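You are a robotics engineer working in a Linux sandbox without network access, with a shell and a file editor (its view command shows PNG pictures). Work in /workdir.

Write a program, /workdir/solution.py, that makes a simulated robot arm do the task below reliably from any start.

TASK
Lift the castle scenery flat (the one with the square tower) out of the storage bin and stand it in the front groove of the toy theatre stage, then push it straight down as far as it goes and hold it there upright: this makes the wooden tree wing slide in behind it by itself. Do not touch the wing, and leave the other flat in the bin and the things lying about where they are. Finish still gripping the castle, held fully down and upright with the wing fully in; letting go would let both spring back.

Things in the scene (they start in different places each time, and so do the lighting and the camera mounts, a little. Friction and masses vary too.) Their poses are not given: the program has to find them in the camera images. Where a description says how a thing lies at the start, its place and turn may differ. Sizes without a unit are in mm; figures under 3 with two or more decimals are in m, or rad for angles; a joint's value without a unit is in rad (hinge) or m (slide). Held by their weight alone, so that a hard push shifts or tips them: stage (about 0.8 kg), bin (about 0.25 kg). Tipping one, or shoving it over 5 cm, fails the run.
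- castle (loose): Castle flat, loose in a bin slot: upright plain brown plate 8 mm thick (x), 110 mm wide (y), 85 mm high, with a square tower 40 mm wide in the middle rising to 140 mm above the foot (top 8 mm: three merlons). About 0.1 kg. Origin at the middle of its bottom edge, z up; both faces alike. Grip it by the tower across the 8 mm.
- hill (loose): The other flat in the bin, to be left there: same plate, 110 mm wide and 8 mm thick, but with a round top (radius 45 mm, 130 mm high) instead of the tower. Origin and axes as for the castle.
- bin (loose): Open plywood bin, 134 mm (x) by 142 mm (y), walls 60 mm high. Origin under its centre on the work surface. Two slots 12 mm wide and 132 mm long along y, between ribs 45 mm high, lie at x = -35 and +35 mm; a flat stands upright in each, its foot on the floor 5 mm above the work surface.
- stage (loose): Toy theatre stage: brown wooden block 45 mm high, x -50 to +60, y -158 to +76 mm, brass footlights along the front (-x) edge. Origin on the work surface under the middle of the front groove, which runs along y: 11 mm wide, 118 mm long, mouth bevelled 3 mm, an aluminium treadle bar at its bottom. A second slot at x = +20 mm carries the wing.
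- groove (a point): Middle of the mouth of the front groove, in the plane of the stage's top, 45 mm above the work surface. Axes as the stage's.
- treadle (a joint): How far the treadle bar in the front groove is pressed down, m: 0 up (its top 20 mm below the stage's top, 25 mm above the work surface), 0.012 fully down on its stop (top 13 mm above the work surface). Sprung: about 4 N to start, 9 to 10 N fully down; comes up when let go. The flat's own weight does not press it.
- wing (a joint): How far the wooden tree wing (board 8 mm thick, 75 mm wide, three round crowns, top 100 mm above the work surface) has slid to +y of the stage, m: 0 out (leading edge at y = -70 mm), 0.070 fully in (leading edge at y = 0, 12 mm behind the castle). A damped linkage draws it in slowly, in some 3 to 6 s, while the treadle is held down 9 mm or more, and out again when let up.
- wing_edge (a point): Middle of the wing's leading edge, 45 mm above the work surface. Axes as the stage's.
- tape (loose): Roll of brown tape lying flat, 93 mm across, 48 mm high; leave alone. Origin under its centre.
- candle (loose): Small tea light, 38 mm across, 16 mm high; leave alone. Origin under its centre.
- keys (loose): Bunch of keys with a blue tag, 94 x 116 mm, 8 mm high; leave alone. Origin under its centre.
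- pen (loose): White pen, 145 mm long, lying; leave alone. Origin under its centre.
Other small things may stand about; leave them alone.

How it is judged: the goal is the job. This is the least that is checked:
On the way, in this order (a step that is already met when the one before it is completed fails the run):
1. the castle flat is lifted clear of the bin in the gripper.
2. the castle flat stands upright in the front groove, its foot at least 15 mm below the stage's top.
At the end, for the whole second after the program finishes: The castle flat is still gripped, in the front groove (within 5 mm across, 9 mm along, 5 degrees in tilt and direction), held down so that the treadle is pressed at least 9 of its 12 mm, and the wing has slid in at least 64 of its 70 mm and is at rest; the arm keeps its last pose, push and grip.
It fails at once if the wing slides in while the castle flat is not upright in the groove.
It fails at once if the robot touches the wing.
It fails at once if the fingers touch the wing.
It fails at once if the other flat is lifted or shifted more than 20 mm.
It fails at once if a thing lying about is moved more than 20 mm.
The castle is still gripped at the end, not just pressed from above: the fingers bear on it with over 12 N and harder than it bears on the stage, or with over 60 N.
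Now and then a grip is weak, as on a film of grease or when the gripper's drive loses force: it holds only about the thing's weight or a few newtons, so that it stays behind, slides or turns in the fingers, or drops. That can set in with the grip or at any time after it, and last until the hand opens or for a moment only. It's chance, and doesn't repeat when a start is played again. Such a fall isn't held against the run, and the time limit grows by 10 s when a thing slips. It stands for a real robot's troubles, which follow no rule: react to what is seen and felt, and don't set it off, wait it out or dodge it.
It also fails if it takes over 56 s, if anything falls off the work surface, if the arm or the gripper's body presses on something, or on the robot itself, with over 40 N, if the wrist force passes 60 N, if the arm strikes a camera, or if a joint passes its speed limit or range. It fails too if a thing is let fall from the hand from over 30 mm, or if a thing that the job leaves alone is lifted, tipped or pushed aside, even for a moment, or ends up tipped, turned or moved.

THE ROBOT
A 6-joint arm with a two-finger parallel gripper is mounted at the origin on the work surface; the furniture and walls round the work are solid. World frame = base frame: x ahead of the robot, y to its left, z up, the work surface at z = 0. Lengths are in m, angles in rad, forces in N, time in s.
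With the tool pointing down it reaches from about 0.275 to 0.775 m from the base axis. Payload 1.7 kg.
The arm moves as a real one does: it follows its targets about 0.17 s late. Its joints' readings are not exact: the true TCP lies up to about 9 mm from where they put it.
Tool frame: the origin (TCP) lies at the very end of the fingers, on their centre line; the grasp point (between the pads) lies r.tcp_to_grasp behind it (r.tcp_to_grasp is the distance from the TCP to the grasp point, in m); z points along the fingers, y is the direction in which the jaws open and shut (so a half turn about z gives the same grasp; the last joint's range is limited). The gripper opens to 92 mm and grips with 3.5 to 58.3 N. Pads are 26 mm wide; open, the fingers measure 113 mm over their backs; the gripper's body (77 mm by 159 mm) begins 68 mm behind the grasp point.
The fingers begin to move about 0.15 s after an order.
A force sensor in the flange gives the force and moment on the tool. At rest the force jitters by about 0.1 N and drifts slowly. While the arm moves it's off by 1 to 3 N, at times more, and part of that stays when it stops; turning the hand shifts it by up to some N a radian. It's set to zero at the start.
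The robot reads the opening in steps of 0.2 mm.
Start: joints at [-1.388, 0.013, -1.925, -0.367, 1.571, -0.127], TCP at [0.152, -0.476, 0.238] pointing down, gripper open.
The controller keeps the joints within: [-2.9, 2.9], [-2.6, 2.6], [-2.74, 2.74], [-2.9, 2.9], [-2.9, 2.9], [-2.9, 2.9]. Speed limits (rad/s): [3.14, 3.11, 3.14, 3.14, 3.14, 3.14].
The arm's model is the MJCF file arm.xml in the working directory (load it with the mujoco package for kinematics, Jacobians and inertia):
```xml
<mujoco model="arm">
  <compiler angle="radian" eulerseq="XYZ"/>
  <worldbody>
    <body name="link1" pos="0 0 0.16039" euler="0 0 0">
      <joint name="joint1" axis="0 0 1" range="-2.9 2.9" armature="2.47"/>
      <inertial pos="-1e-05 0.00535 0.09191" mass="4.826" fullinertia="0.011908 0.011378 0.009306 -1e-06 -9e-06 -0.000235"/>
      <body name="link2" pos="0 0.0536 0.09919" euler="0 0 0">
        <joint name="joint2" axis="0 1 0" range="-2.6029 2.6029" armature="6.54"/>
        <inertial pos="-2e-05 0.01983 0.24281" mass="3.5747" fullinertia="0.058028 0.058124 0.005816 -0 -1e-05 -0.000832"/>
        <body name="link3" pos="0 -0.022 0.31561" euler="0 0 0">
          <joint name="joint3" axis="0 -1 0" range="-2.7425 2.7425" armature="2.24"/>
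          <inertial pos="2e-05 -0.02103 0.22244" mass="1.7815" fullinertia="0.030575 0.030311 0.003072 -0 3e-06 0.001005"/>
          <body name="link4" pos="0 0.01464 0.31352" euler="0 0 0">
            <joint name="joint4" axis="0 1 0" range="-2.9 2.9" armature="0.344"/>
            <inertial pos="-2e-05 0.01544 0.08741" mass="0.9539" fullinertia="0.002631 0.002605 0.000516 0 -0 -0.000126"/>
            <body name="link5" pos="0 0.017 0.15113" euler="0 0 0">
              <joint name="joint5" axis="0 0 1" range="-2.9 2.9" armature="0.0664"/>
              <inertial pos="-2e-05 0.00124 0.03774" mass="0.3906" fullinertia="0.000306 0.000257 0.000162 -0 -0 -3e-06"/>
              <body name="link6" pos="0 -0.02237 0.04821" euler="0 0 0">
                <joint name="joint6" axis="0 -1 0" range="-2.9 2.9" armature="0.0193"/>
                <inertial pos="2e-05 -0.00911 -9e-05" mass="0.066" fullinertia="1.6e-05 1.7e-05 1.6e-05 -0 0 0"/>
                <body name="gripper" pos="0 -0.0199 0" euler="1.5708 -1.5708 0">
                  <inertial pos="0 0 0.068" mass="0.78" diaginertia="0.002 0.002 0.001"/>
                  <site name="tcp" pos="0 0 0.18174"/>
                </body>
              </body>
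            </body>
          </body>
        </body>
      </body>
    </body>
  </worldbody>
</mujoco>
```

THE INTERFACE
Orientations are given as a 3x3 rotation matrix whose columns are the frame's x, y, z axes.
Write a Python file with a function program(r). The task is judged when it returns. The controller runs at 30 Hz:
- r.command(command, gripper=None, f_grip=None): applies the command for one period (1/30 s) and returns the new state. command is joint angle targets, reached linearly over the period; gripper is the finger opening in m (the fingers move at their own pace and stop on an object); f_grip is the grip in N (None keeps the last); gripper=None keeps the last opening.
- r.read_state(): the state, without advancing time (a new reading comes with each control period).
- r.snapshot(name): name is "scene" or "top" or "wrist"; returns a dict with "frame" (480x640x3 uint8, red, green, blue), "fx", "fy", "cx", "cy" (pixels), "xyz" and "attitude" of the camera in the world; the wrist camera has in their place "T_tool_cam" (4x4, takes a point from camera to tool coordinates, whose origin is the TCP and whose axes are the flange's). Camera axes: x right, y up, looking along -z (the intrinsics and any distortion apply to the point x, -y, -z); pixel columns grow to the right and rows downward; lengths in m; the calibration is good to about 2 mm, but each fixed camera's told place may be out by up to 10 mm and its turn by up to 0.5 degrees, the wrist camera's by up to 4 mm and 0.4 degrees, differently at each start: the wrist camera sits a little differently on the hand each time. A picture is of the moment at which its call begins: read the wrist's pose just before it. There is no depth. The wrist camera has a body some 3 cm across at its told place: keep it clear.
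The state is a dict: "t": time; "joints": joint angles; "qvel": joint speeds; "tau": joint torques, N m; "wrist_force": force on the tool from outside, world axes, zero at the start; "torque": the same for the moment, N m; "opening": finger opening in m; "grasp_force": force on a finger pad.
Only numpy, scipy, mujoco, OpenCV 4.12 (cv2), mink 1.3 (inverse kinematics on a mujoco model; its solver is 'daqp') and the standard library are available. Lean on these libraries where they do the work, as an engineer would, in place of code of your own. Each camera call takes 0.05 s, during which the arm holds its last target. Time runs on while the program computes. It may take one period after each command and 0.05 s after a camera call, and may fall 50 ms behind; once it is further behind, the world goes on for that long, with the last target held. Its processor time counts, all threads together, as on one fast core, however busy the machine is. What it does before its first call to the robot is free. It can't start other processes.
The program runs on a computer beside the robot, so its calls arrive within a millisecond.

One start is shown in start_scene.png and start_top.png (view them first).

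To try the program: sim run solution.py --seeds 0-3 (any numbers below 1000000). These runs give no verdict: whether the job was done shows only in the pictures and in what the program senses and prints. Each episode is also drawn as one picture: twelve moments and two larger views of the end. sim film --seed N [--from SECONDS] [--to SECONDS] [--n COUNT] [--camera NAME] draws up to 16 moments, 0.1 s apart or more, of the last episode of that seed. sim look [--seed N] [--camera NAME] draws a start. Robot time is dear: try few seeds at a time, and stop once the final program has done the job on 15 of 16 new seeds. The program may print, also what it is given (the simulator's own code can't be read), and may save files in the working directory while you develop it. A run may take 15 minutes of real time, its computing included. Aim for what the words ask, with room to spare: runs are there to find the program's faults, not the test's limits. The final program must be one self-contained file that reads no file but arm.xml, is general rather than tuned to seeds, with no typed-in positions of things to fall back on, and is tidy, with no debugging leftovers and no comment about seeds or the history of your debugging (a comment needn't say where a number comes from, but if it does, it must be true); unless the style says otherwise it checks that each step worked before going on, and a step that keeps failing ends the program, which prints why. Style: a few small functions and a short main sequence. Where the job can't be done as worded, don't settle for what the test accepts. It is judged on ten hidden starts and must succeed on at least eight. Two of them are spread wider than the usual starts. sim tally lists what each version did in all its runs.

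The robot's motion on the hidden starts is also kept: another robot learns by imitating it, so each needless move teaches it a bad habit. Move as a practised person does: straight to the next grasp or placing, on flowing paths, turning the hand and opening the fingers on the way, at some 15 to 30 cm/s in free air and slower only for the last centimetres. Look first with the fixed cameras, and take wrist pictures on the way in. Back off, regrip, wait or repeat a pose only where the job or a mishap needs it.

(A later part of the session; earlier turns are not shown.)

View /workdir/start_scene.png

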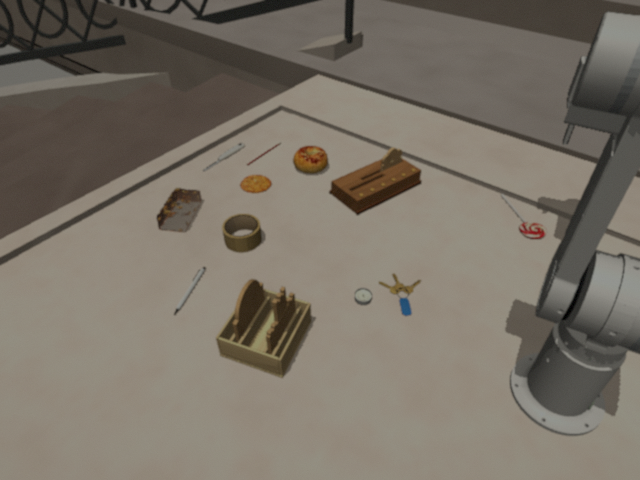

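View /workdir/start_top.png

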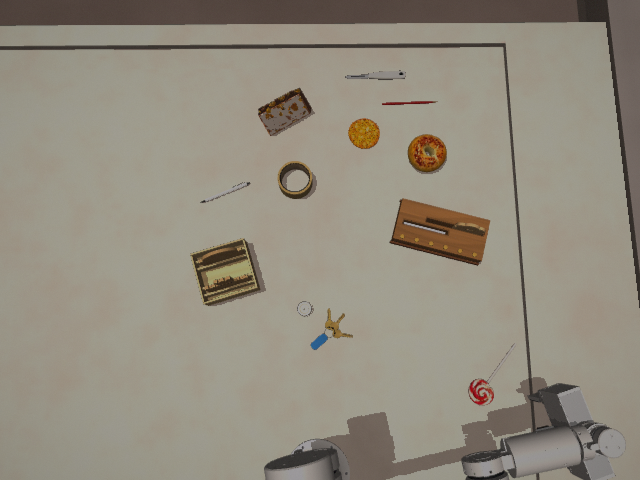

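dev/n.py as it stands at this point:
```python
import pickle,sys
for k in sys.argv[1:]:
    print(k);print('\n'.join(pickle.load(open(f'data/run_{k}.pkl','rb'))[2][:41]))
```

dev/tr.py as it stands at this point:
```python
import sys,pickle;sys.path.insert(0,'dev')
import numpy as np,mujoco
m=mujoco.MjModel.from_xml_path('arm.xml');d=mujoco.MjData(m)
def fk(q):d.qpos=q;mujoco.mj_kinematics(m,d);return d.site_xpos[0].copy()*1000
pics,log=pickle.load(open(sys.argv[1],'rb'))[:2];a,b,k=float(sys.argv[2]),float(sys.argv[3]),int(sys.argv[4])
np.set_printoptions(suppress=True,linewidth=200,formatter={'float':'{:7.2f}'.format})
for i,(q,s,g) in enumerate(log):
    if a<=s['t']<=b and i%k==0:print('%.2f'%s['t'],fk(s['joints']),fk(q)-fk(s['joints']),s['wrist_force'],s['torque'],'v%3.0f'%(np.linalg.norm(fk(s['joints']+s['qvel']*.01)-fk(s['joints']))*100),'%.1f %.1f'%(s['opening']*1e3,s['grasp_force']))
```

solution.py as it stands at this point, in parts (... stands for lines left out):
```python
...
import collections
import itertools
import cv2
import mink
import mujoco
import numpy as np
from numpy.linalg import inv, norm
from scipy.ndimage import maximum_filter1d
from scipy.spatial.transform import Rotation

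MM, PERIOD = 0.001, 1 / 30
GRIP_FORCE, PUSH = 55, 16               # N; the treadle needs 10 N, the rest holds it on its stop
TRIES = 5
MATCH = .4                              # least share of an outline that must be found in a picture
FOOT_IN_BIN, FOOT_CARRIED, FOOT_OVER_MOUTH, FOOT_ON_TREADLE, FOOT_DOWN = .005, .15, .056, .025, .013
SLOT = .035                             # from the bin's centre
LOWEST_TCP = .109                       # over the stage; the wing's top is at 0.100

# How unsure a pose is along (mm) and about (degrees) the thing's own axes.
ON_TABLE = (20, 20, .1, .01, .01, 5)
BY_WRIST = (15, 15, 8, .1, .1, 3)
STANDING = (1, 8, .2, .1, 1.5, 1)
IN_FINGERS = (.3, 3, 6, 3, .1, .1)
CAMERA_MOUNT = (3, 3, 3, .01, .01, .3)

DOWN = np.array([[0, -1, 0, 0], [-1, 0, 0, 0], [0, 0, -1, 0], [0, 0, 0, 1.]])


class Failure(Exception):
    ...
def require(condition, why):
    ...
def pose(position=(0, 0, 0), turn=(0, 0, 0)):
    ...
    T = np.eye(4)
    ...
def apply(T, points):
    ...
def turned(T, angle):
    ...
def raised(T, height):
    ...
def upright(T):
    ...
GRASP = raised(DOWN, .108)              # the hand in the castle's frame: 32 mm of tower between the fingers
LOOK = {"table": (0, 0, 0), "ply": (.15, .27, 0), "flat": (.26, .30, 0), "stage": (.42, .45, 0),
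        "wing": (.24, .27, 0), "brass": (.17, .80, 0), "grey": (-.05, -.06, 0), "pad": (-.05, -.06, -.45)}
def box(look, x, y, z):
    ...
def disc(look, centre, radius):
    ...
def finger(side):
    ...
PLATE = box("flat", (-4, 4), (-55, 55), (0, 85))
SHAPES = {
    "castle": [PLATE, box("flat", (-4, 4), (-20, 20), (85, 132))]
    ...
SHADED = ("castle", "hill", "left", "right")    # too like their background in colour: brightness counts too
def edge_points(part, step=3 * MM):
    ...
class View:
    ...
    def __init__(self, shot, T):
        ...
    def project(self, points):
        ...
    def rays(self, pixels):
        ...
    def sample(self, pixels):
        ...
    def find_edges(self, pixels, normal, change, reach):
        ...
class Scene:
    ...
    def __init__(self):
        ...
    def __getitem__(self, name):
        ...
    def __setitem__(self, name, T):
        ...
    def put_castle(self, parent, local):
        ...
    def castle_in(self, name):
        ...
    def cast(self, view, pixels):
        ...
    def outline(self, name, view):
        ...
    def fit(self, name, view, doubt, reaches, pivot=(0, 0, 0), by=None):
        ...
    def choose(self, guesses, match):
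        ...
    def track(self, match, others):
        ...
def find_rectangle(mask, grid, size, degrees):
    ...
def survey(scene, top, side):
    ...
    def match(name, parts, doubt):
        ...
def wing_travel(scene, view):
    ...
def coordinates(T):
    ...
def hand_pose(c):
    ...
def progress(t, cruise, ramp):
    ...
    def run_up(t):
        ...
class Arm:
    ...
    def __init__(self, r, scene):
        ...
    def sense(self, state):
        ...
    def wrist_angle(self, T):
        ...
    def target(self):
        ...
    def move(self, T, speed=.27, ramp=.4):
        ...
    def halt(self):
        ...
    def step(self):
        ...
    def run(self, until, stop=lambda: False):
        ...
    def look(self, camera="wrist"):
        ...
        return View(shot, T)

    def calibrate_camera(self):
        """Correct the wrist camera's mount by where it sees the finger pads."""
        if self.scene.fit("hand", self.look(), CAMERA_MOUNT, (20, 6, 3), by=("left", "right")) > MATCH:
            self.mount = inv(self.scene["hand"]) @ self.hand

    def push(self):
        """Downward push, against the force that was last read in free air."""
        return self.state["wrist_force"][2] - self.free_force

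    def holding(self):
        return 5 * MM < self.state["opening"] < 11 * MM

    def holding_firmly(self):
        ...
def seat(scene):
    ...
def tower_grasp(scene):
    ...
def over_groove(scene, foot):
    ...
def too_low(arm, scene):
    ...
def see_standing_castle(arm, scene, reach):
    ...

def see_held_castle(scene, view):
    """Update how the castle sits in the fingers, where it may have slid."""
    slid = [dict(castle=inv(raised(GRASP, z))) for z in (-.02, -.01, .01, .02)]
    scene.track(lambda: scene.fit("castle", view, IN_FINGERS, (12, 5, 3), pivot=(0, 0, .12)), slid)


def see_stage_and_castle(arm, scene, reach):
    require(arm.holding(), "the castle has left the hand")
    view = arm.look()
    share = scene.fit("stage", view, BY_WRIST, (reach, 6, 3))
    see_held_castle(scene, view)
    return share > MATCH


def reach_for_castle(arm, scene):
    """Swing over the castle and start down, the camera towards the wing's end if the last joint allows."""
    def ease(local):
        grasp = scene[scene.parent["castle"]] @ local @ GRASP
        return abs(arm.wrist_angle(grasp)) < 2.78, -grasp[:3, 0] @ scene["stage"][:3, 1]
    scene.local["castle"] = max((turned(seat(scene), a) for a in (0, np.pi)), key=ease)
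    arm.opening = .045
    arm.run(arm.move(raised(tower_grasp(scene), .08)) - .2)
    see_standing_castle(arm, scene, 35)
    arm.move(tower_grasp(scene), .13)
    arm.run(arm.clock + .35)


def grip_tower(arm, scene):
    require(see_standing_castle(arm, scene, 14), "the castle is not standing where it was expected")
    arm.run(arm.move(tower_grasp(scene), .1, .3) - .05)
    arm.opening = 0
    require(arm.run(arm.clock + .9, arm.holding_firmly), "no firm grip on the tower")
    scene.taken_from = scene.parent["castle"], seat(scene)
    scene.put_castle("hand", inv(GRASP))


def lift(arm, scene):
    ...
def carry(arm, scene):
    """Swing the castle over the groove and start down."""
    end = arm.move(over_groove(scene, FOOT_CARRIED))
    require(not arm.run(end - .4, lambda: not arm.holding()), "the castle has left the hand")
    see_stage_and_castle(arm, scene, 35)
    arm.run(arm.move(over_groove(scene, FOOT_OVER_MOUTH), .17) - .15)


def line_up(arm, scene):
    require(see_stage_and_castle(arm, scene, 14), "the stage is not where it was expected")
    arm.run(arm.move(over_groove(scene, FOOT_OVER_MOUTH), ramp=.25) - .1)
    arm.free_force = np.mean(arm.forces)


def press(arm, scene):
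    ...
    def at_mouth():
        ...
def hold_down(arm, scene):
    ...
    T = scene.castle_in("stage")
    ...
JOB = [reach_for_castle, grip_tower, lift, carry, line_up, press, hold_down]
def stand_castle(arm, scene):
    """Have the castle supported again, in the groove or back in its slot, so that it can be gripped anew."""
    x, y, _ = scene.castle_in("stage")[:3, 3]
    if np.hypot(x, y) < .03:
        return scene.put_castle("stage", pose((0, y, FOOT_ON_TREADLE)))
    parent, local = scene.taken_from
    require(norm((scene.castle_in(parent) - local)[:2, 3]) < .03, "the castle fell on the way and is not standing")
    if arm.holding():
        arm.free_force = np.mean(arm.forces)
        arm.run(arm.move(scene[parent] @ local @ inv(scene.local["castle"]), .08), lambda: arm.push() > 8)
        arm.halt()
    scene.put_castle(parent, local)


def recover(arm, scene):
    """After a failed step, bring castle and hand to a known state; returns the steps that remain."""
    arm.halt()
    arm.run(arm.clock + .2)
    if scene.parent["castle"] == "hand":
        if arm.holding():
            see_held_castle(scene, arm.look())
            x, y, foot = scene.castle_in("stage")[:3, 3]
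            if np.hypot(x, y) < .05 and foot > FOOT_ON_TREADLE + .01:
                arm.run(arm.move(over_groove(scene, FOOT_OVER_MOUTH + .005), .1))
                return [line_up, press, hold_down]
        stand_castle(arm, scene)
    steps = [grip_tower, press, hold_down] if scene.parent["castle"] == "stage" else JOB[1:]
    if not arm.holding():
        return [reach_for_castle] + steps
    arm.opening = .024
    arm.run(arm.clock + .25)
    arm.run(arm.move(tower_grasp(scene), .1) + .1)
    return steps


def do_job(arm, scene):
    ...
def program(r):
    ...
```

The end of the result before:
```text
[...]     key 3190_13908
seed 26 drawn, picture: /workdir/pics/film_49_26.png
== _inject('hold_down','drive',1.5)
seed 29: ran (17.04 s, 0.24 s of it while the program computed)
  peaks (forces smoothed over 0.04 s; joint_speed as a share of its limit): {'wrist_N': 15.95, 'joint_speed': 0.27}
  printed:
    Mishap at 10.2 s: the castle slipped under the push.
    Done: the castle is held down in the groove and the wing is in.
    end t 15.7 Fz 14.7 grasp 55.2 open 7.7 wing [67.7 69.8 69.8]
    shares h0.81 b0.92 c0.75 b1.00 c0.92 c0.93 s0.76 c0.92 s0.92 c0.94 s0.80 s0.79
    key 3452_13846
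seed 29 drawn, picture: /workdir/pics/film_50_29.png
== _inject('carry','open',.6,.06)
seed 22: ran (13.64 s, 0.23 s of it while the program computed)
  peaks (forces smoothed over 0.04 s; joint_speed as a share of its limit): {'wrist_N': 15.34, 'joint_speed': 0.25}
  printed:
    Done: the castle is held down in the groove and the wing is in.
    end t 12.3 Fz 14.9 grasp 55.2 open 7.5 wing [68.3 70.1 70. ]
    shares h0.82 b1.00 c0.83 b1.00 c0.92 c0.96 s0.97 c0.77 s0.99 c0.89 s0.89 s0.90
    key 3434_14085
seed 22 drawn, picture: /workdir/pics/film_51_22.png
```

```bash
cd /workdir; python dev/n.py 3190_13908 >/dev/null; python - <<'E'
import pickle
for k in ('3190_13908','3503_14004','3434_14085'):
    n=pickle.load(open(f'data/run_{k}.pkl','rb'))[2][37:]
    print(k);print('\n'.join(x for x in n[:48] if 'stage in' not in x))
E
python dev/tr.py data/run_3190_13908.pkl 4.6 9 3;  python dev/tr.py data/run_3503_14004.pkl 7 13.2 4; sim film --seed 26 --from 5.5 --to 9.5 --n 12 --camera wrist
```

```text
3190_13908
3.51 bin in None 0.86 [515.7 122.4  -0.3] [  0.03  -0.01 -36.91]
3.51 castle in bin 0.54 [-35.5  -5.4   5. ] [ 0.   -0.37  0.62]
3.51 castle in bin 0.32 [-34.5  -3.5   5.1] [-0.02 -3.14 -0.2 ]
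3.51 castle in bin 0.48 [-36.1  -4.4   5. ] [-0.   -0.42  0.2 ]
3.51 castle in bin 0.52 [-35.9  -5.1   5.1] [ 0.01 -0.2   0.47]
3.51 castle in bin 0.24 [-38.7 -10.3   5.4] [0.05 4.93 1.04]
3.89 bin in None 0.99 [515.2 118.8   2.5] [  0.1   -0.06 -36.73]
3.89 castle in bin 0.90 [-35.1  -4.2   5. ] [ 0.08 -0.54  0.02]
5.44 castle in hand 0.82 [ 0.4 -0.7 19. ] [ 0.13 -1.61 -0.03]
5.66 castle in hand 0.43 [ 4.  -0.7 24.2] [ 0.13 -0.96 -0.04]
5.66 castle in hand 0.38 [ -8.5  -1.1 -12.3] [ 0.22  6.37 -0.02]
5.66 castle in hand 0.36 [-4.5 -0.8  1.6] [ 0.1   4.66 -0.04]
5.66 castle in hand 0.41 [-0.8 -0.1 24.2] [-0.09  1.85 -0.02]
5.66 castle in hand 0.40 [-0.9  0.1 28.5] [-0.1   1.71 -0.02]
6.81 bin in None 0.98 [512.3 119.2   5.5] [  0.14  -0.09 -36.58]
6.81 castle in bin 0.62 [-34.1  -3.    5. ] [ 0.08 -0.86  0.65]
6.81 castle in bin 0.27 [-34.9  -1.9   5. ] [ 0.1  -3.98 -1.98]
6.81 castle in bin 0.45 [-32.8  -3.1   5.1] [ 0.03 -2.19  1.36]
6.81 castle in bin 0.16 [-33.6  -4.2   4.9] [0.02 4.73 0.84]
6.81 castle in bin 0.33 [-28.3  -8.2   4.3] [-0.01  3.74  0.04]
7.16 bin in None 0.99 [513.  119.4   3.6] [  0.19  -0.12 -36.58]
7.16 castle in bin 0.92 [-33.7  -3.    4.9] [0.14 0.32 0.37]
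8.71 castle in hand 0.93 [0.8 0.  0.1] [ 0.   -0.45 -0.01]
10.22 castle in hand 0.80 [0.8 0.1 0.2] [-0.08 -0.68 -0.05]
11.01 castle in hand 0.89 [ 1.   0.1 -0.4] [-0.13 -0.79 -0.04]
15.99 castle in hand 0.80 [0.8 0.3 0.4] [-0.17 -0.29  0.  ]
3503_14004
3.56 bin in None 0.98 [468.2 137.3   3. ] [-0.03 -0.03 17.28]
3.56 castle in bin 0.79 [35.3 -4.4  5. ] [-0.01 -0.65 -0.22]
3.91 bin in None 0.99 [468.1 137.3   3.2] [-0.07 -0.05 17.41]
3.91 castle in bin 0.74 [35.5 -4.9  5. ] [-0.   -0.87 -0.09]
5.46 castle in hand 0.56 [ 0.3  0.1 -0.8] [ 0.01 -0.09  0.01]
5.46 castle in hand 0.28 [ -4.2  -0.4 -11.1] [ 0.06 -1.87 -0.01]
5.46 castle in hand 0.57 [ 0.4  0.  -1.4] [ 0.   -0.2   0.01]
5.46 castle in hand 0.54 [-0.1  0.2  0.3] [0.01 0.21 0.02]
5.46 castle in hand 0.43 [0.8 0.4 0.8] [ 0.05 -3.4   0.05]
6.54 castle in hand 0.74 [ 0.4  0.1 -1.2] [-0.01 -0.2   0.01]
7.42 castle in hand 0.63 [ 0.3  0.1 -0.4] [-0.   -0.05  0.01]
7.42 castle in hand 0.55 [ 0.2 -0.1 -3.1] [-0.04  0.12 -0.01]
7.42 castle in hand 0.68 [ 0.5  0.1 -1.1] [-0.01 -0.14 -0.  ]
7.42 castle in hand 0.64 [0.1 0.2 0.1] [-0.01  0.08  0.01]
7.42 castle in hand 0.36 [0.7 0.5 1.4] [ 0.03 -3.08  0.05]
11.26 castle in hand 0.57 [-1.   0.5 -7.6] [-0.04  1.72  0.05]
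11.26 castle in hand 0.55 [ -0.5   0.1 -11.5] [-0.04  1.57  0.02]
11.26 castle in hand 0.55 [-0.6  0.4 -8.8] [-0.05  1.31  0.04]
11.26 castle in hand 0.53 [-1.   0.5 -7.6] [-0.03  1.66  0.04]
11.26 castle in hand 0.38 [ 0.6  0.8 -6. ] [-0.04  0.12  0.05]
12.28 castle in stage 0.45 [ 0.4  1.8 25. ] [ 0.03 -1.08  0.62]
12.28 castle in stage 0.10 [ 0.4  1.9 25. ] [-0.04 -5.79  0.98]
12.28 castle in stage 0.51 [ 0.5  1.8 25. ] [ 0.   -1.1   0.64]
12.28 castle in stage 0.42 [-0.  -1.5 25. ] [0.   3.97 0.14]
12.28 castle in stage 0.12 [ 4.  11.9 24.6] [0.12 4.47 2.57]
16.26 castle in hand 0.57 [-1.8  0.1  0.9] [-0.06  0.    0.04]
16.26 castle in hand 0.49 [-1.6 -0.3 -5.3] [-0.01  0.36 -0.01]
16.26 castle in hand 0.53 [-2.2 -0.  -0.3] [-0.06  0.97  0.03]
16.26 castle in hand 0.53 [-1.9  0.2  1.7] [-0.06  0.27  0.04]
16.26 castle in hand 0.42 [-1.5  0.5  4.6] [-0.05 -0.23  0.05]
3434_14085
3.49 bin in None 1.00 [568.  125.4   3.5] [-0.09 -0.05 24.09]
3.49 castle in bin 0.83 [-34.8   1.7   5. ] [-0.02 -0.62 -0.45]
3.84 bin in None 1.00 [568.1 125.    4.4] [-0.15 -0.07 23.88]
3.84 castle in bin 0.92 [-35.    1.3   5. ] [-0.1  -0.42 -0.3 ]
5.39 castle in hand 0.96 [-1.3  0.1  1.3] [-0.11  0.64  0.  ]
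6.64 castle in hand 0.77 [-1.   0.1 11.9] [-0.22  0.35 -0.02]
7.36 castle in hand 0.89 [-1.1  0.1 12. ] [-0.35  0.36 -0.04]
12.34 castle in hand 0.82 [-0.8  0.3 11. ] [-0.41  0.44  0.01]
4.62 [ 483.97  137.36  115.89] [   0.68   -0.99   -0.36] [   0.33   -0.24    0.23] [   0.03   -0.01   -0.02] v 10 44.0 0.0
4.72 [ 484.62  136.94  116.23] [   0.04   -0.57   -0.71] [  -0.25    0.92    0.15] [   0.03   -0.00   -0.00] v  6 24.4 0.0
4.83 [ 484.85  136.71  116.36] [  -0.19   -0.34   -0.84] [  -0.59    1.28   -0.44] [   0.07    0.05    0.02] v  2 7.7 55.0
4.92 [ 485.00  136.64  116.34] [  -0.34   -0.27   -0.26] [  -1.05    1.05    2.47] [   0.08    0.24    0.02] v  2 7.7 55.0
5.03 [ 484.98  136.54  116.26] [  -0.32   -0.17    3.34] [  -0.31    0.78   -1.02] [   0.03    0.04    0.02] v  5 8.2 0.0
5.12 [ 483.59  136.20  115.37] [   1.07    0.17   12.53] [  -0.08    0.56   -0.85] [   0.00    0.00    0.01] v 34 8.5 0.0
5.22 [ 481.73  135.87  118.74] [   2.93    0.50   22.87] [   0.59   -0.08   -1.71] [  -0.01    0.02   -0.01] v 85 8.5 0.0
5.33 [ 482.72  136.03  130.81] [   1.93    0.34   29.28] [   0.08   -0.29   -0.93] [  -0.02   -0.01   -0.00] v144 8.5 0.0
5.47 [ 483.63  136.17  156.02] [   1.02    0.20   18.19] [  -0.06    0.01    0.59] [   0.01    0.02    0.01] v187 8.5 0.0
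5.58 [ 485.59  136.48  170.34] [  -0.94   -0.11    3.88] [  -0.67    0.21    1.45] [   0.03   -0.00    0.02] v 82 8.5 0.0
5.72 [ 484.20  136.25  172.33] [   0.46    0.13    1.76] [  -0.95   -0.10   -0.16] [   0.02    0.01    0.02] v 13 0.7 0.0
5.83 [ 483.80  136.20  171.99] [   0.96    0.37    0.41] [   0.32   -0.17   -0.07] [   0.01   -0.00   -0.01] v  4 0.5 0.0
5.92 [ 483.97  136.22  172.19] [   1.03    0.82   -4.25] [  -0.05    0.14   -0.19] [   0.01    0.00    0.00] v  1 0.5 0.0
6.03 [ 485.55  136.35  172.38] [  -0.16    1.44  -11.42] [   0.11    0.33    0.28] [   0.01    0.01    0.01] v 29 0.5 0.0
6.12 [ 487.39  136.24  168.13] [  -1.57    2.39  -15.08] [  -0.26    0.36   -0.39] [   0.02    0.00    0.02] v 78 0.5 0.0
6.22 [ 486.95  136.38  158.87] [  -0.74    3.00  -12.84] [   0.01    0.52   -0.45] [   0.00    0.00   -0.01] v 98 0.5 0.0
6.33 [ 486.74  137.54  150.52] [  -0.27    2.32   -9.00] [  -4.18   -3.33   24.02] [  -0.64    0.91    0.03] v 49 0.5 13.0
6.42 [ 491.59  137.67  150.80] [  -5.18    2.10   -7.80] [  -5.73   -8.53   34.64] [  -1.76    1.36    0.04] v 27 0.5 17.8
6.53 [ 492.78  137.77  150.98] [  -6.66    1.44    0.64] [  -5.88   -7.74   33.20] [  -1.55    1.41    0.06] v  3 6.3 16.8
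6.62 [ 490.08  137.87  150.36] [  -4.52    0.25   18.11] [   0.18   -0.97    4.81] [  -0.20    0.15    0.03] v 80 29.3 3.0
6.72 [ 483.89  137.59  153.88] [   1.10   -0.56   31.48] [  -0.78    0.21   -2.24] [  -0.04    0.04   -0.01] v107 43.1 0.0
6.88 [ 483.98  138.33  176.94] [   0.67   -1.92   17.40] [  -1.47    1.09   -0.39] [   0.01    0.00    0.05] v141 45.0 0.0
6.97 [ 484.23  138.37  186.59] [   0.24   -1.90    2.91] [  -0.64    0.00   -0.40] [  -0.03    0.02    0.01] v 59 45.0 0.0
7.08 [ 484.42  137.75  188.86] [  -0.22   -1.13   -8.92] [   0.36   -0.72   -1.26] [  -0.04    0.01   -0.01] v  7 45.0 0.0
7.22 [ 484.95  137.25  182.67] [  -1.20   -0.33  -19.75] [   0.01    0.99   -0.31] [  -0.02    0.02    0.02] v 94 45.0 0.0
7.33 [ 484.68  137.15  171.89] [  -1.08    0.09  -24.90] [  -0.11   -1.09    0.04] [   0.00   -0.00    0.01] v133 45.0 0.0
7.42 [ 484.12  137.08  156.61] [  -0.61    0.45  -23.08] [  -0.79    0.91   -0.24] [   0.00    0.01    0.01] v159 45.0 0.0
7.53 [ 483.45  136.98  141.61] [  -0.14    0.74  -18.27] [   0.31   -0.29    0.43] [   0.04   -0.01   -0.02] v138 45.0 0.0
7.62 [ 483.00  136.91  129.30] [   0.16    0.90  -11.32] [  -0.12   -0.47    0.23] [   0.02    0.00   -0.02] v106 45.0 0.0
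7.72 [ 482.58  136.82  120.96] [   0.54    1.01   -4.33] [  -0.41    0.71   -0.80] [   0.01    0.02    0.03] v 58 45.0 0.0
7.83 [ 482.78  136.92  117.57] [   0.34    0.91   -0.94] [  -0.18    1.05   -0.74] [   0.01    0.00    0.02] v 14 45.0 0.0
7.92 [ 483.38  137.02  117.33] [  -0.26    0.81   -0.71] [   0.42    0.91   -0.70] [  -0.01   -0.01   -0.01] v  6 39.2 0.0
8.03 [ 483.70  137.08  117.57] [  -0.58    0.75   -0.95] [   0.07    0.13   -0.70] [  -0.01    0.08   -0.01] v  7 16.0 0.4
8.12 [ 483.76  137.14  117.54] [  -0.64    0.69   -0.89] [  -0.93   -0.27    1.71] [  -0.09    0.35   -0.02] v  1 7.7 55.0
8.22 [ 483.81  137.13  117.53] [  -0.69    0.70    0.37] [  -1.39   -0.53    3.29] [  -0.18    0.46   -0.00] v  0 7.7 55.0
8.32 [ 483.80  137.14  117.53] [  -0.68    0.69    5.35] [  -1.33   -0.49    3.91] [  -0.16    0.44   -0.01] v  2 7.7 55.0
8.43 [ 482.28  137.04  117.59] [   0.84    0.79   15.37] [   0.69    0.80   -0.25] [   0.09   -0.24   -0.01] v 35 7.7 55.0
8.53 [ 480.01  136.87  122.34] [   3.11    0.96   26.05] [   0.19   -0.47   -3.19] [  -0.11   -0.11    0.01] v100 7.7 55.0
8.62 [ 480.66  137.07  135.40] [   2.46    0.76   32.72] [  -0.73    0.12   -2.77] [  -0.05    0.00    0.02] v155 7.7 55.0
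8.78 [ 482.09  137.34  161.80] [   1.03    0.49   35.49] [   0.54   -0.99   -1.92] [  -0.02   -0.03   -0.01] v172 7.7 55.0
8.88 [ 481.22  137.22  179.04] [   1.90    0.61   42.87] [  -0.15   -0.03   -3.03] [  -0.01    0.03    0.02] v205 7.7 55.0
8.97 [ 482.12  137.36  203.31] [   1.79   -0.62   36.02] [   0.96    0.60   -1.03] [  -0.01   -0.02    0.00] v255 7.7 55.0
7.08 [ 479.74  -73.38  222.11] [  -0.22    1.54  -29.33] [   1.22    0.72   -1.12] [   0.01   -0.01   -0.01] v169 8.0 3.5
7.21 [ 479.79  -72.47  199.34] [   0.42    3.91  -28.15] [   2.09    0.67   -0.32] [   0.01   -0.00   -0.02] v169 8.0 3.5
7.34 [ 480.19  -69.51  177.67] [   0.46    3.12  -20.65] [   1.36    0.83   -1.33] [   0.01   -0.02   -0.01] v152 8.0 3.5
7.53 [ 479.90  -66.57  158.35] [   2.02   -0.25   -0.54] [   1.30    0.49   -1.14] [   0.02   -0.00   -0.02] v 47 8.0 3.5
7.66 [ 480.89  -66.58  157.43] [   3.39   -2.44   10.45] [   1.88    0.52   -1.61] [   0.03   -0.07   -0.02] v 17 8.0 3.5
7.79 [ 483.37  -67.23  163.85] [   1.22   -2.07    4.43] [   1.72    1.77    0.08] [   0.02   -0.02   -0.04] v 76 8.0 3.5
7.92 [ 485.42  -67.69  168.34] [  -0.83   -1.61   -4.41] [   1.80    0.55   -1.40] [   0.03   -0.02   -0.02] v  5 8.0 3.5
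8.06 [ 485.94  -68.59  167.83] [  -1.35   -0.71   -9.88] [   1.74    1.28   -0.63] [   0.02   -0.04   -0.03] v 24 8.0 3.5
8.19 [ 485.30  -69.04  160.96] [  -0.72   -0.26   -9.01] [   1.57    0.91   -0.64] [   0.01   -0.01   -0.03] v 68 8.0 3.5
8.32 [ 484.57  -69.14  153.25] [   0.01   -0.16   -7.30] [   0.83    0.72   -0.71] [   0.01   -0.01   -0.01] v 48 8.0 3.5
8.46 [ 484.63  -69.28  147.14] [  -0.05   -0.02   -7.19] [   1.64    0.14   -0.54] [   0.02   -0.01   -0.02] v 44 8.0 3.5
8.59 [ 484.64  -69.31  141.11] [  -0.06    0.01   -7.16] [   0.89    0.54   -0.64] [   0.02   -0.01   -0.02] v 44 8.0 3.5
8.72 [ 485.20  -69.38  135.72] [  -0.62    0.08   -7.64] [   0.06    1.93    2.83] [   0.19    0.16   -0.01] v 33 8.0 3.5
8.86 [ 485.76  -69.52  130.76] [  -1.17    0.22   -6.14] [  -0.05    1.03    7.17] [   0.20    0.24   -0.01] v 40 8.0 3.5
8.99 [ 485.72  -69.52  126.85] [  -1.13    0.22   -2.82] [   0.23    0.50    7.55] [   0.14    0.29    0.01] v 18 8.0 3.5
9.12 [ 485.77  -69.55  125.57] [  -1.19    0.25   -2.27] [   0.13    0.39    7.44] [   0.06    0.36    0.00] v  6 8.0 3.5
9.26 [ 485.83  -69.58  124.92] [  -1.25    0.28   -2.34] [  -0.46    0.37    7.35] [   0.01    0.40   -0.00] v  6 8.2 3.5
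9.44 [ 485.82  -69.57  123.99] [  -1.24    0.26   -2.08] [   0.16    0.27    8.13] [   0.01    0.41   -0.00] v  4 8.2 3.5
9.57 [ 485.85  -69.58  123.50] [  -1.27    0.28   -2.23] [   0.19    0.50    8.34] [   0.03    0.41   -0.02] v  3 8.2 3.5
9.76 [ 485.83  -69.58  122.60] [  -1.25    0.27   -2.01] [   0.09    0.30    7.98] [   0.00    0.41   -0.01] v  5 8.2 3.5
9.89 [ 485.83  -69.58  122.09] [  -1.25    0.28   -2.18] [  -0.11    0.14    7.98] [   0.01    0.43   -0.01] v  4 8.2 3.5
10.03 [ 485.84  -69.57  121.50] [  -1.26    0.27   -2.26] [  -0.07    0.11    8.12] [  -0.00    0.42   -0.01] v  6 8.2 3.5
10.21 [ 485.81  -69.56  120.62] [  -1.23    0.26   -2.07] [   0.13    0.51    7.41] [   0.00    0.41   -0.01] v  4 8.2 3.5
10.34 [ 485.85  -69.58  120.12] [  -1.27    0.28   -2.28] [  -0.15    0.48    7.69] [   0.02    0.41   -0.01] v  5 8.2 3.5
10.53 [ 485.82  -69.57  119.15] [  -1.24    0.27   -2.00] [  -0.17    0.27    6.90] [  -0.01    0.40   -0.01] v  7 8.2 3.5
10.66 [ 485.83  -69.57  118.61] [  -1.24    0.27   -2.22] [  -0.12    0.76    7.34] [   0.01    0.42   -0.01] v  5 8.2 3.5
10.79 [ 485.81  -69.58  117.94] [  -1.23    0.28   -2.28] [  -0.56    0.48    7.54] [   0.00    0.43   -0.01] v  6 8.2 3.5
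10.97 [ 485.79  -69.56  117.01] [  -1.21    0.26   -2.06] [  -0.64    0.64    7.30] [  -0.00    0.43   -0.01] v  2 8.2 3.5
11.11 [ 485.79  -69.57  116.47] [  -1.21    0.26   -1.70] [  -1.59   -0.25    7.69] [  -0.00    0.44    0.01] v  4 8.2 3.5
11.29 [ 485.71  -69.53  116.06] [  -1.12    0.23   -1.30] [  -1.56    0.31    6.75] [  -0.00    0.56   -0.05] v  2 7.7 55.0
11.43 [ 485.60  -69.49  115.90] [  -1.02    0.19   -1.13] [   1.24    0.29    1.37] [   0.01   -0.02   -0.02] v 16 8.7 0.0
11.56 [ 484.65  -69.25  114.59] [  -0.07   -0.11    0.71] [   1.51    0.37    0.70] [   0.02   -0.01   -0.03] v  5 22.7 0.0
11.69 [ 484.22  -69.14  114.18] [   0.32   -0.78    6.18] [   2.49    0.97    1.15] [   0.03   -0.02   -0.02] v 21 24.0 0.0
11.82 [ 481.78  -69.12  115.02] [   2.70   -1.91   15.33] [   0.97    1.50   -0.30] [   0.02    0.00   -0.01] v 53 24.0 0.0
11.96 [ 483.54  -70.64  126.61] [   0.90   -1.17   10.77] [   0.79    0.53    0.55] [   0.01   -0.02   -0.01] v101 24.0 0.0
12.09 [ 484.94  -71.86  136.41] [  -0.52   -0.11    2.44] [   0.97    0.15    1.09] [   0.00   -0.01   -0.00] v 44 24.0 0.0
12.22 [ 484.57  -72.04  138.54] [  -0.14    0.07    0.31] [   1.11    0.01   -0.29] [  -0.00   -0.00   -0.01] v  6 24.0 0.0
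12.41 [ 484.15  -71.93  138.25] [   0.40    0.17    0.57] [   1.22   -0.12    0.32] [   0.01   -0.02   -0.01] v  2 24.0 0.0
12.54 [ 484.38  -71.97  138.48] [   0.68    1.06    0.18] [   0.64   -0.19   -0.19] [   0.01   -0.02   -0.01] v  5 24.0 0.0
12.68 [ 484.83  -72.09  138.95] [   0.51    1.66   -0.37] [   1.23    0.43   -0.11] [   0.01   -0.01   -0.02] v  5 24.0 0.0
12.81 [ 485.15  -72.17  139.28] [   0.21    1.75   -0.70] [   1.17    0.29   -0.11] [   0.01   -0.01   -0.02] v  2 24.0 0.0
12.94 [ 485.21  -72.00  139.30] [   0.15    1.58   -0.73] [   1.12    0.15   -0.07] [  -0.05   -0.02   -0.03] v  5 7.7 55.0
13.07 [ 485.32  -71.31  139.32] [   0.03    0.78   -1.66] [   0.96    0.30    0.11] [  -0.08   -0.00   -0.02] v  4 7.7 55.0
picture: /workdir/pics/part_0_26.png
```

```bash
cd /workdir; cat > dev/lag.py <<'E'
import pickle,glob,numpy as np
np.set_printoptions(suppress=True,precision=3,linewidth=160)
for f in sorted(glob.glob('data/run*'))[:10]:
    log=pickle.load(open(f,'rb'))[1]
    log=[l for l in log if l[1]['t']<7.3]
    t=np.array([s['t'] for q,s,g in log]);Q=np.array([q for q,s,g in log]);J=np.array([s['joints'] for q,s,g in log]);V=np.array([s['qvel'] for q,s,g in log])
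    o=[]
    for j in(0,1,2,3,5):
        A=np.c_[V[:,j],np.tanh(V[:,j]/.01),np.ones(len(t))];x=np.linalg.lstsq(A,Q[:,j]-J[:,j],rcond=None)[0];o.append((x[0],x[1]*1e3))
    print(np.array(o).T.ravel())
log=pickle.load(open('data/run_3404_13779.pkl','rb'))[1]
i0=next(i for i,l in enumerate(log) if l[1]['grasp_force']>30)
for q,s,g in log[i0:i0+22]:print(round(s['t'],2),(q-log[i0][0])[1:4]*1e3,(s['joints']-log[i0][0])[1:4]*1e3,s['wrist_force'])
E
python dev/lag.py
```

```text
[0.154 0.159 0.163 0.153 0.161 3.981 2.366 1.239 2.441 0.792]
[0.158 0.141 0.153 0.156 0.161 2.474 6.371 1.605 2.311 0.711]
[0.15  0.155 0.143 0.156 0.159 9.479 3.747 5.968 2.305 2.796]
[0.156 0.142 0.157 0.159 0.162 4.766 5.319 2.713 1.743 0.913]
[0.155 0.135 0.15  0.157 0.161 3.105 6.257 3.921 3.082 0.883]
[0.154 0.136 0.153 0.155 0.159 6.475 5.754 1.941 1.617 2.827]
[0.145 0.154 0.145 0.154 0.16  9.791 2.598 3.461 2.362 2.19 ]
[0.154 0.147 0.153 0.154 0.158 8.166 4.    2.24  2.384 6.28 ]
[0.155 0.148 0.154 0.155 0.16  4.488 3.819 2.385 2.224 2.85 ]
[0.156 0.155 0.15  0.156 0.161 2.81  3.949 5.782 3.443 0.82 ]
5.39 [0. 0. 0.] [-1.343  0.519  0.339] [ 0.166  1.962 -0.356]
5.42 [-0.051  0.019  0.07 ] [-1.348  0.453  0.185] [-0.287  2.316 -0.463]
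5.46 [-0.393  0.151  0.544] [-1.271  0.435  0.012] [-0.011  2.232  0.637]
5.49 [-1.287  0.495  1.782] [-1.134  0.422 -0.225] [-0.468  2.311  1.233]
5.53 [-2.954  1.144  4.097] [-1.094  0.441 -0.313] [-0.562  2.044  1.789]
5.56 [-5.576  2.179  7.755] [-1.077  0.445 -0.349] [-0.341  2.131  1.868]
5.59 [-9.295  3.679 12.974] [-1.093  0.467 -0.337] [-0.253  2.4    1.931]
5.62 [-14.209   5.718  19.927] [-1.112  0.451 -0.343] [-0.311  2.744  2.057]
5.66 [-20.368   8.372  28.739] [-1.218  0.57   0.423] [0.725 3.454 5.936]
5.69 [-27.778  11.712  39.49 ] [-2.079  0.904  3.282] [1.113 2.553 1.793]
5.72 [-36.401  15.809  52.211] [-4.14   1.481  9.923] [ 0.422  1.769 -0.129]
5.76 [-46.153  20.73   66.883] [-7.606  2.219 18.719] [ 0.807  0.168 -1.949]
5.79 [-56.908  26.534  83.442] [-12.719   3.733  28.089] [ 0.81   1.192 -3.213]
5.83 [-68.503  33.264 101.768] [-19.437   6.392  38.205] [ 0.834  2.429 -3.445]
5.86 [-80.746  40.947 121.693] [-27.613  10.221  49.591] [ 0.158  2.555 -2.213]
5.89 [-93.416  49.581 142.997] [-36.857  15.016  62.68 ] [ 0.127  2.899 -1.924]
5.92 [-106.278   59.129  165.407] [-46.99   20.592  77.6  ] [-0.324  2.116 -1.451]
5.96 [-119.087   69.514  188.601] [-57.849  26.96   94.205] [ 0.276  0.692 -2.059]
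6.04 [-137.672   86.368  224.04 ] [-86.679  45.635 139.78 ] [-0.134  1.406 -0.884]
6.08 [-155.086  104.439  259.525] [-97.042  52.967 155.032] [ 0.272  1.566 -1.333]
6.11 [-171.116  123.47   294.586] [-106.919   60.472  171.82 ] [ 0.863  0.43  -1.423]
6.14 [-180.822  136.353  317.174] [-117.302   69.31   193.333] [-0.357 -0.101 -2.356]
```

```bash
cd /workdir; python - <<'E'
s=open('solution.py').read()
def rep(a,b):
    global s
    assert s.count(a)==1,a
    s=s.replace(a,b)
rep('''BY_WRIST = (15, 15, 8, .1, .1, 3)
''','''BY_WRIST = (15, 15, 5, .1, .1, 3)
LEVEL_KNOWN = (15, 15, .2, .1, .1, 3)
''')
rep('def see_stage_and_castle(arm, scene, reach):','def see_stage_and_castle(arm, scene, doubt, reach):')
rep('scene.fit("stage", view, BY_WRIST, (reach, 6, 3))','scene.fit("stage", view, doubt, (reach, 6, 3))')
rep('''    """Swing the castle over the groove and start down."""
''','''    """Swing the castle over the groove and start down. Seen only in part, the stage takes its level from the bin."""
    scene["stage"] = raised(scene["stage"], scene["bin"][2, 3] - scene["stage"][2, 3])
''')
rep('see_stage_and_castle(arm, scene, 35)','see_stage_and_castle(arm, scene, LEVEL_KNOWN, 35)')
rep('see_stage_and_castle(arm, scene, 14)','see_stage_and_castle(arm, scene, BY_WRIST, 14)')
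rep('''arm.run(arm.move(over_groove(scene, FOOT_OVER_MOUTH), .17) - .15)''','''arm.run(arm.move(over_groove(scene, FOOT_OVER_MOUTH + .012), .17) - .08)''')
rep('''ramp=.25) - .1)''','''.06, .25) - .12)''')
rep('.005, .15, .056,','.005, .15, .052,')
rep('FOOT_OVER_MOUTH + .005), .1))','FOOT_OVER_MOUTH + .012), .1))')
rep('''    arm.run(arm.move(tower_grasp(scene), .1, .3) - .05)
''','''    arm.tare()
    bumped = arm.run(arm.move(tower_grasp(scene), .1, .3) - .05, lambda: arm.push() > 8)
    require(not bumped, "the fingers ran into something")
''')
rep('''    arm.free_force = np.mean(arm.forces)


def press''','''    arm.tare()


def press''')
rep('''        arm.free_force = np.mean(arm.forces)
        arm.run(arm.move(scene[parent] @ local @ inv(scene.local["castle"]), .08), lambda: arm.push() > 8)
''','''        arm.tare()
        end = arm.move(scene[parent] @ local @ inv(scene.local["castle"]), .06)
        arm.run(end, lambda: arm.push() > 5 or not arm.holding())
''')
rep('''    def push(self):
        """Downward push, against the force that was last read in free air."""
''','''    def tare(self):
        self.free_force = np.mean(self.forces)

    def push(self):
        """Downward push since the last tare."""
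''')
rep('arm.run(arm.clock + .2)','arm.run(arm.clock + .35)')
rep('''    if not arm.holding():
        return [reach_for_castle] + steps
''','''    if not arm.holding():
        arm.run(arm.move(raised(hand_pose(arm.goal), max(tower_grasp(scene)[2, 3] + .06 - arm.goal[2], 0))) - .2)
        return [reach_for_castle] + steps
''')
rep('MATCH = .4  ','MATCH = .35 ')
rep('TRIES = 5','TRIES = 4')
open('solution.py','w').write(s)
E
cat >> dev/meddle.py <<'E'

def _miss(dx):
    lu = line_up; n = []
    def f(arm, scene):
        lu(arm, scene)
        if not n: n.append(1); scene["stage"] = scene["stage"] @ pose((dx, 0, 0)); arm.run(arm.move(over_groove(scene, FOOT_OVER_MOUTH)))
    JOB[JOB.index(lu)] = f
E
. dev/mk.sh
mk "_inject('lift','open',0,.6)" 26
mk "_inject('lift','drive',.1)" 23
mk "_miss(-.008)" 20
mk "_inject('press','grease',-1); " 25
mk "_inject('carry','open',.7,1.)" 22
mk "_inject('hold_down','open',1.,.3)" 27
```

```text
== _inject('lift','open',0,.6)
seed 26: ran (17.15 s, 0.28 s of it while the program computed)
  peaks (forces smoothed over 0.04 s; joint_speed as a share of its limit): {'wrist_N': 15.96, 'joint_speed': 0.33}
  printed:
    Mishap at 5.4 s: the castle slipped as it was lifted.
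    Done: the castle is held down in the groove and the wing is in.
    end t 15.8 Fz 15.0 grasp 55.1 open 7.7 wing [69.8 70.6 70.6]
    shares h0.83 b0.87 c0.52 c0.30 c0.51 c0.52 c0.30 b0.98 c0.91 c0.81 b0.99 c0.91
    key 3190_13908
seed 26 drawn, picture: /workdir/pics/film_52_26.png
== _inject('lift','drive',.1)
seed 23: ran (21.58 s, 0.23 s of it while the program computed)
  peaks (forces smoothed over 0.04 s; joint_speed as a share of its limit): {'wrist_N': 16.3, 'joint_speed': 0.23}
  printed:
    Mishap at 5.8 s: the castle slipped as it was lifted.
    Mishap at 9.9 s: the castle slipped as it was lifted.
    Done: the castle is held down in the groove and the wing is in.
    end t 20.3 Fz 15.5 grasp 55.1 open 7.7 wing [67.8 69.7 69.7]
    shares h0.80 b0.98 c0.89 b1.00 c0.89 c0.86 c0.89 b0.98 c0.79 c0.83 b1.00 c0.88
    key 3264_14004
seed 23 drawn, picture: /workdir/pics/film_53_23.png
== _miss(-.008)
seed 20: ran (18.33 s, 0.28 s of it while the program computed)
  peaks (forces smoothed over 0.04 s; joint_speed as a share of its limit): {'wrist_N': 37.64, 'joint_speed': 0.26}
  printed:
    Mishap at 8.8 s: the castle's foot caught on the groove's mouth.
    Mishap at 10.9 s: the castle's foot caught on the groove's mouth.
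    Done: the castle is held down in the groove and the wing is in.
    end t 17.0 Fz 14.1 grasp 55.1 open 7.7 wing [67.9 70.8 70.8]
    shares h0.83 b0.98 c0.81 b0.99 c0.72 c0.58 c0.31 c0.59 c0.56 c0.45 s0.94 c0.73
    key 3503_14004
seed 20 drawn, picture: /workdir/pics/film_54_20.png
== _inject('press','grease',-1); 
seed 25: ran (17.35 s, 0.28 s of it while the program computed)
  peaks (forces smoothed over 0.04 s; joint_speed as a share of its limit): {'wrist_N': 16.67, 'joint_speed': 0.24}
  printed:
    Mishap at 10.6 s: the castle slipped under the push.
    Done: the castle is held down in the groove and the wing is in.
    end t 16.1 Fz 16.7 grasp 55.1 open 7.7 wing [65.1 69.9 70.2]
    shares h0.74 b0.98 c0.87 b0.99 c0.80 c0.68 c0.62 c0.67 c0.70 c0.68 s0.97 c0.91
    key 3244_13908
seed 25 drawn, picture: /workdir/pics/film_55_25.png
== _inject('carry','open',.7,1.)
seed 22: ran (19.66 s, 0.23 s of it while the program computed)
  peaks (forces smoothed over 0.04 s; joint_speed as a share of its limit): {'wrist_N': 5.83, 'joint_speed': 0.25}
  printed:
    Mishap at 9.1 s: the castle slipped under the push.
    Mishap at 12.2 s: no firm grip on the tower.
    Mishap at 15.3 s: no firm grip on the tower.
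    Stopped: no firm grip on the tower.
    end t 18.4 Fz 0.4 grasp 0.0 open 0.5 wing []
    shares h0.82 b1.00 c0.83 b1.00 c0.92 c0.96 s0.94 c0.15 c0.14 c0.11 c0.16 c0.16
    key 3434_14085
seed 22 drawn, picture: /workdir/pics/film_56_22.png
== _inject('hold_down','open',1.,.3)
seed 27: ran (22.71 s, 0.29 s of it while the program computed)
  peaks (forces smoothed over 0.04 s; joint_speed as a share of its limit): {'wrist_N': 17.49, 'joint_speed': 0.25}
  printed:
    Mishap at 6.0 s: the castle slipped as it was lifted.
    Mishap at 15.6 s: the castle slipped under the push.
    Done: the castle is held down in the groove and the wing is in.
    end t 21.4 Fz 16.5 grasp 55.2 open 7.7 wing [69.1 70.7 70.7]
    shares h0.86 b0.98 c0.87 b1.00 c0.89 c0.92 b0.99 c0.91 b1.00 c0.89 c0.92 s0.98
    key 3337_14090
seed 27 drawn, picture: /workdir/pics/film_57_27.png
```

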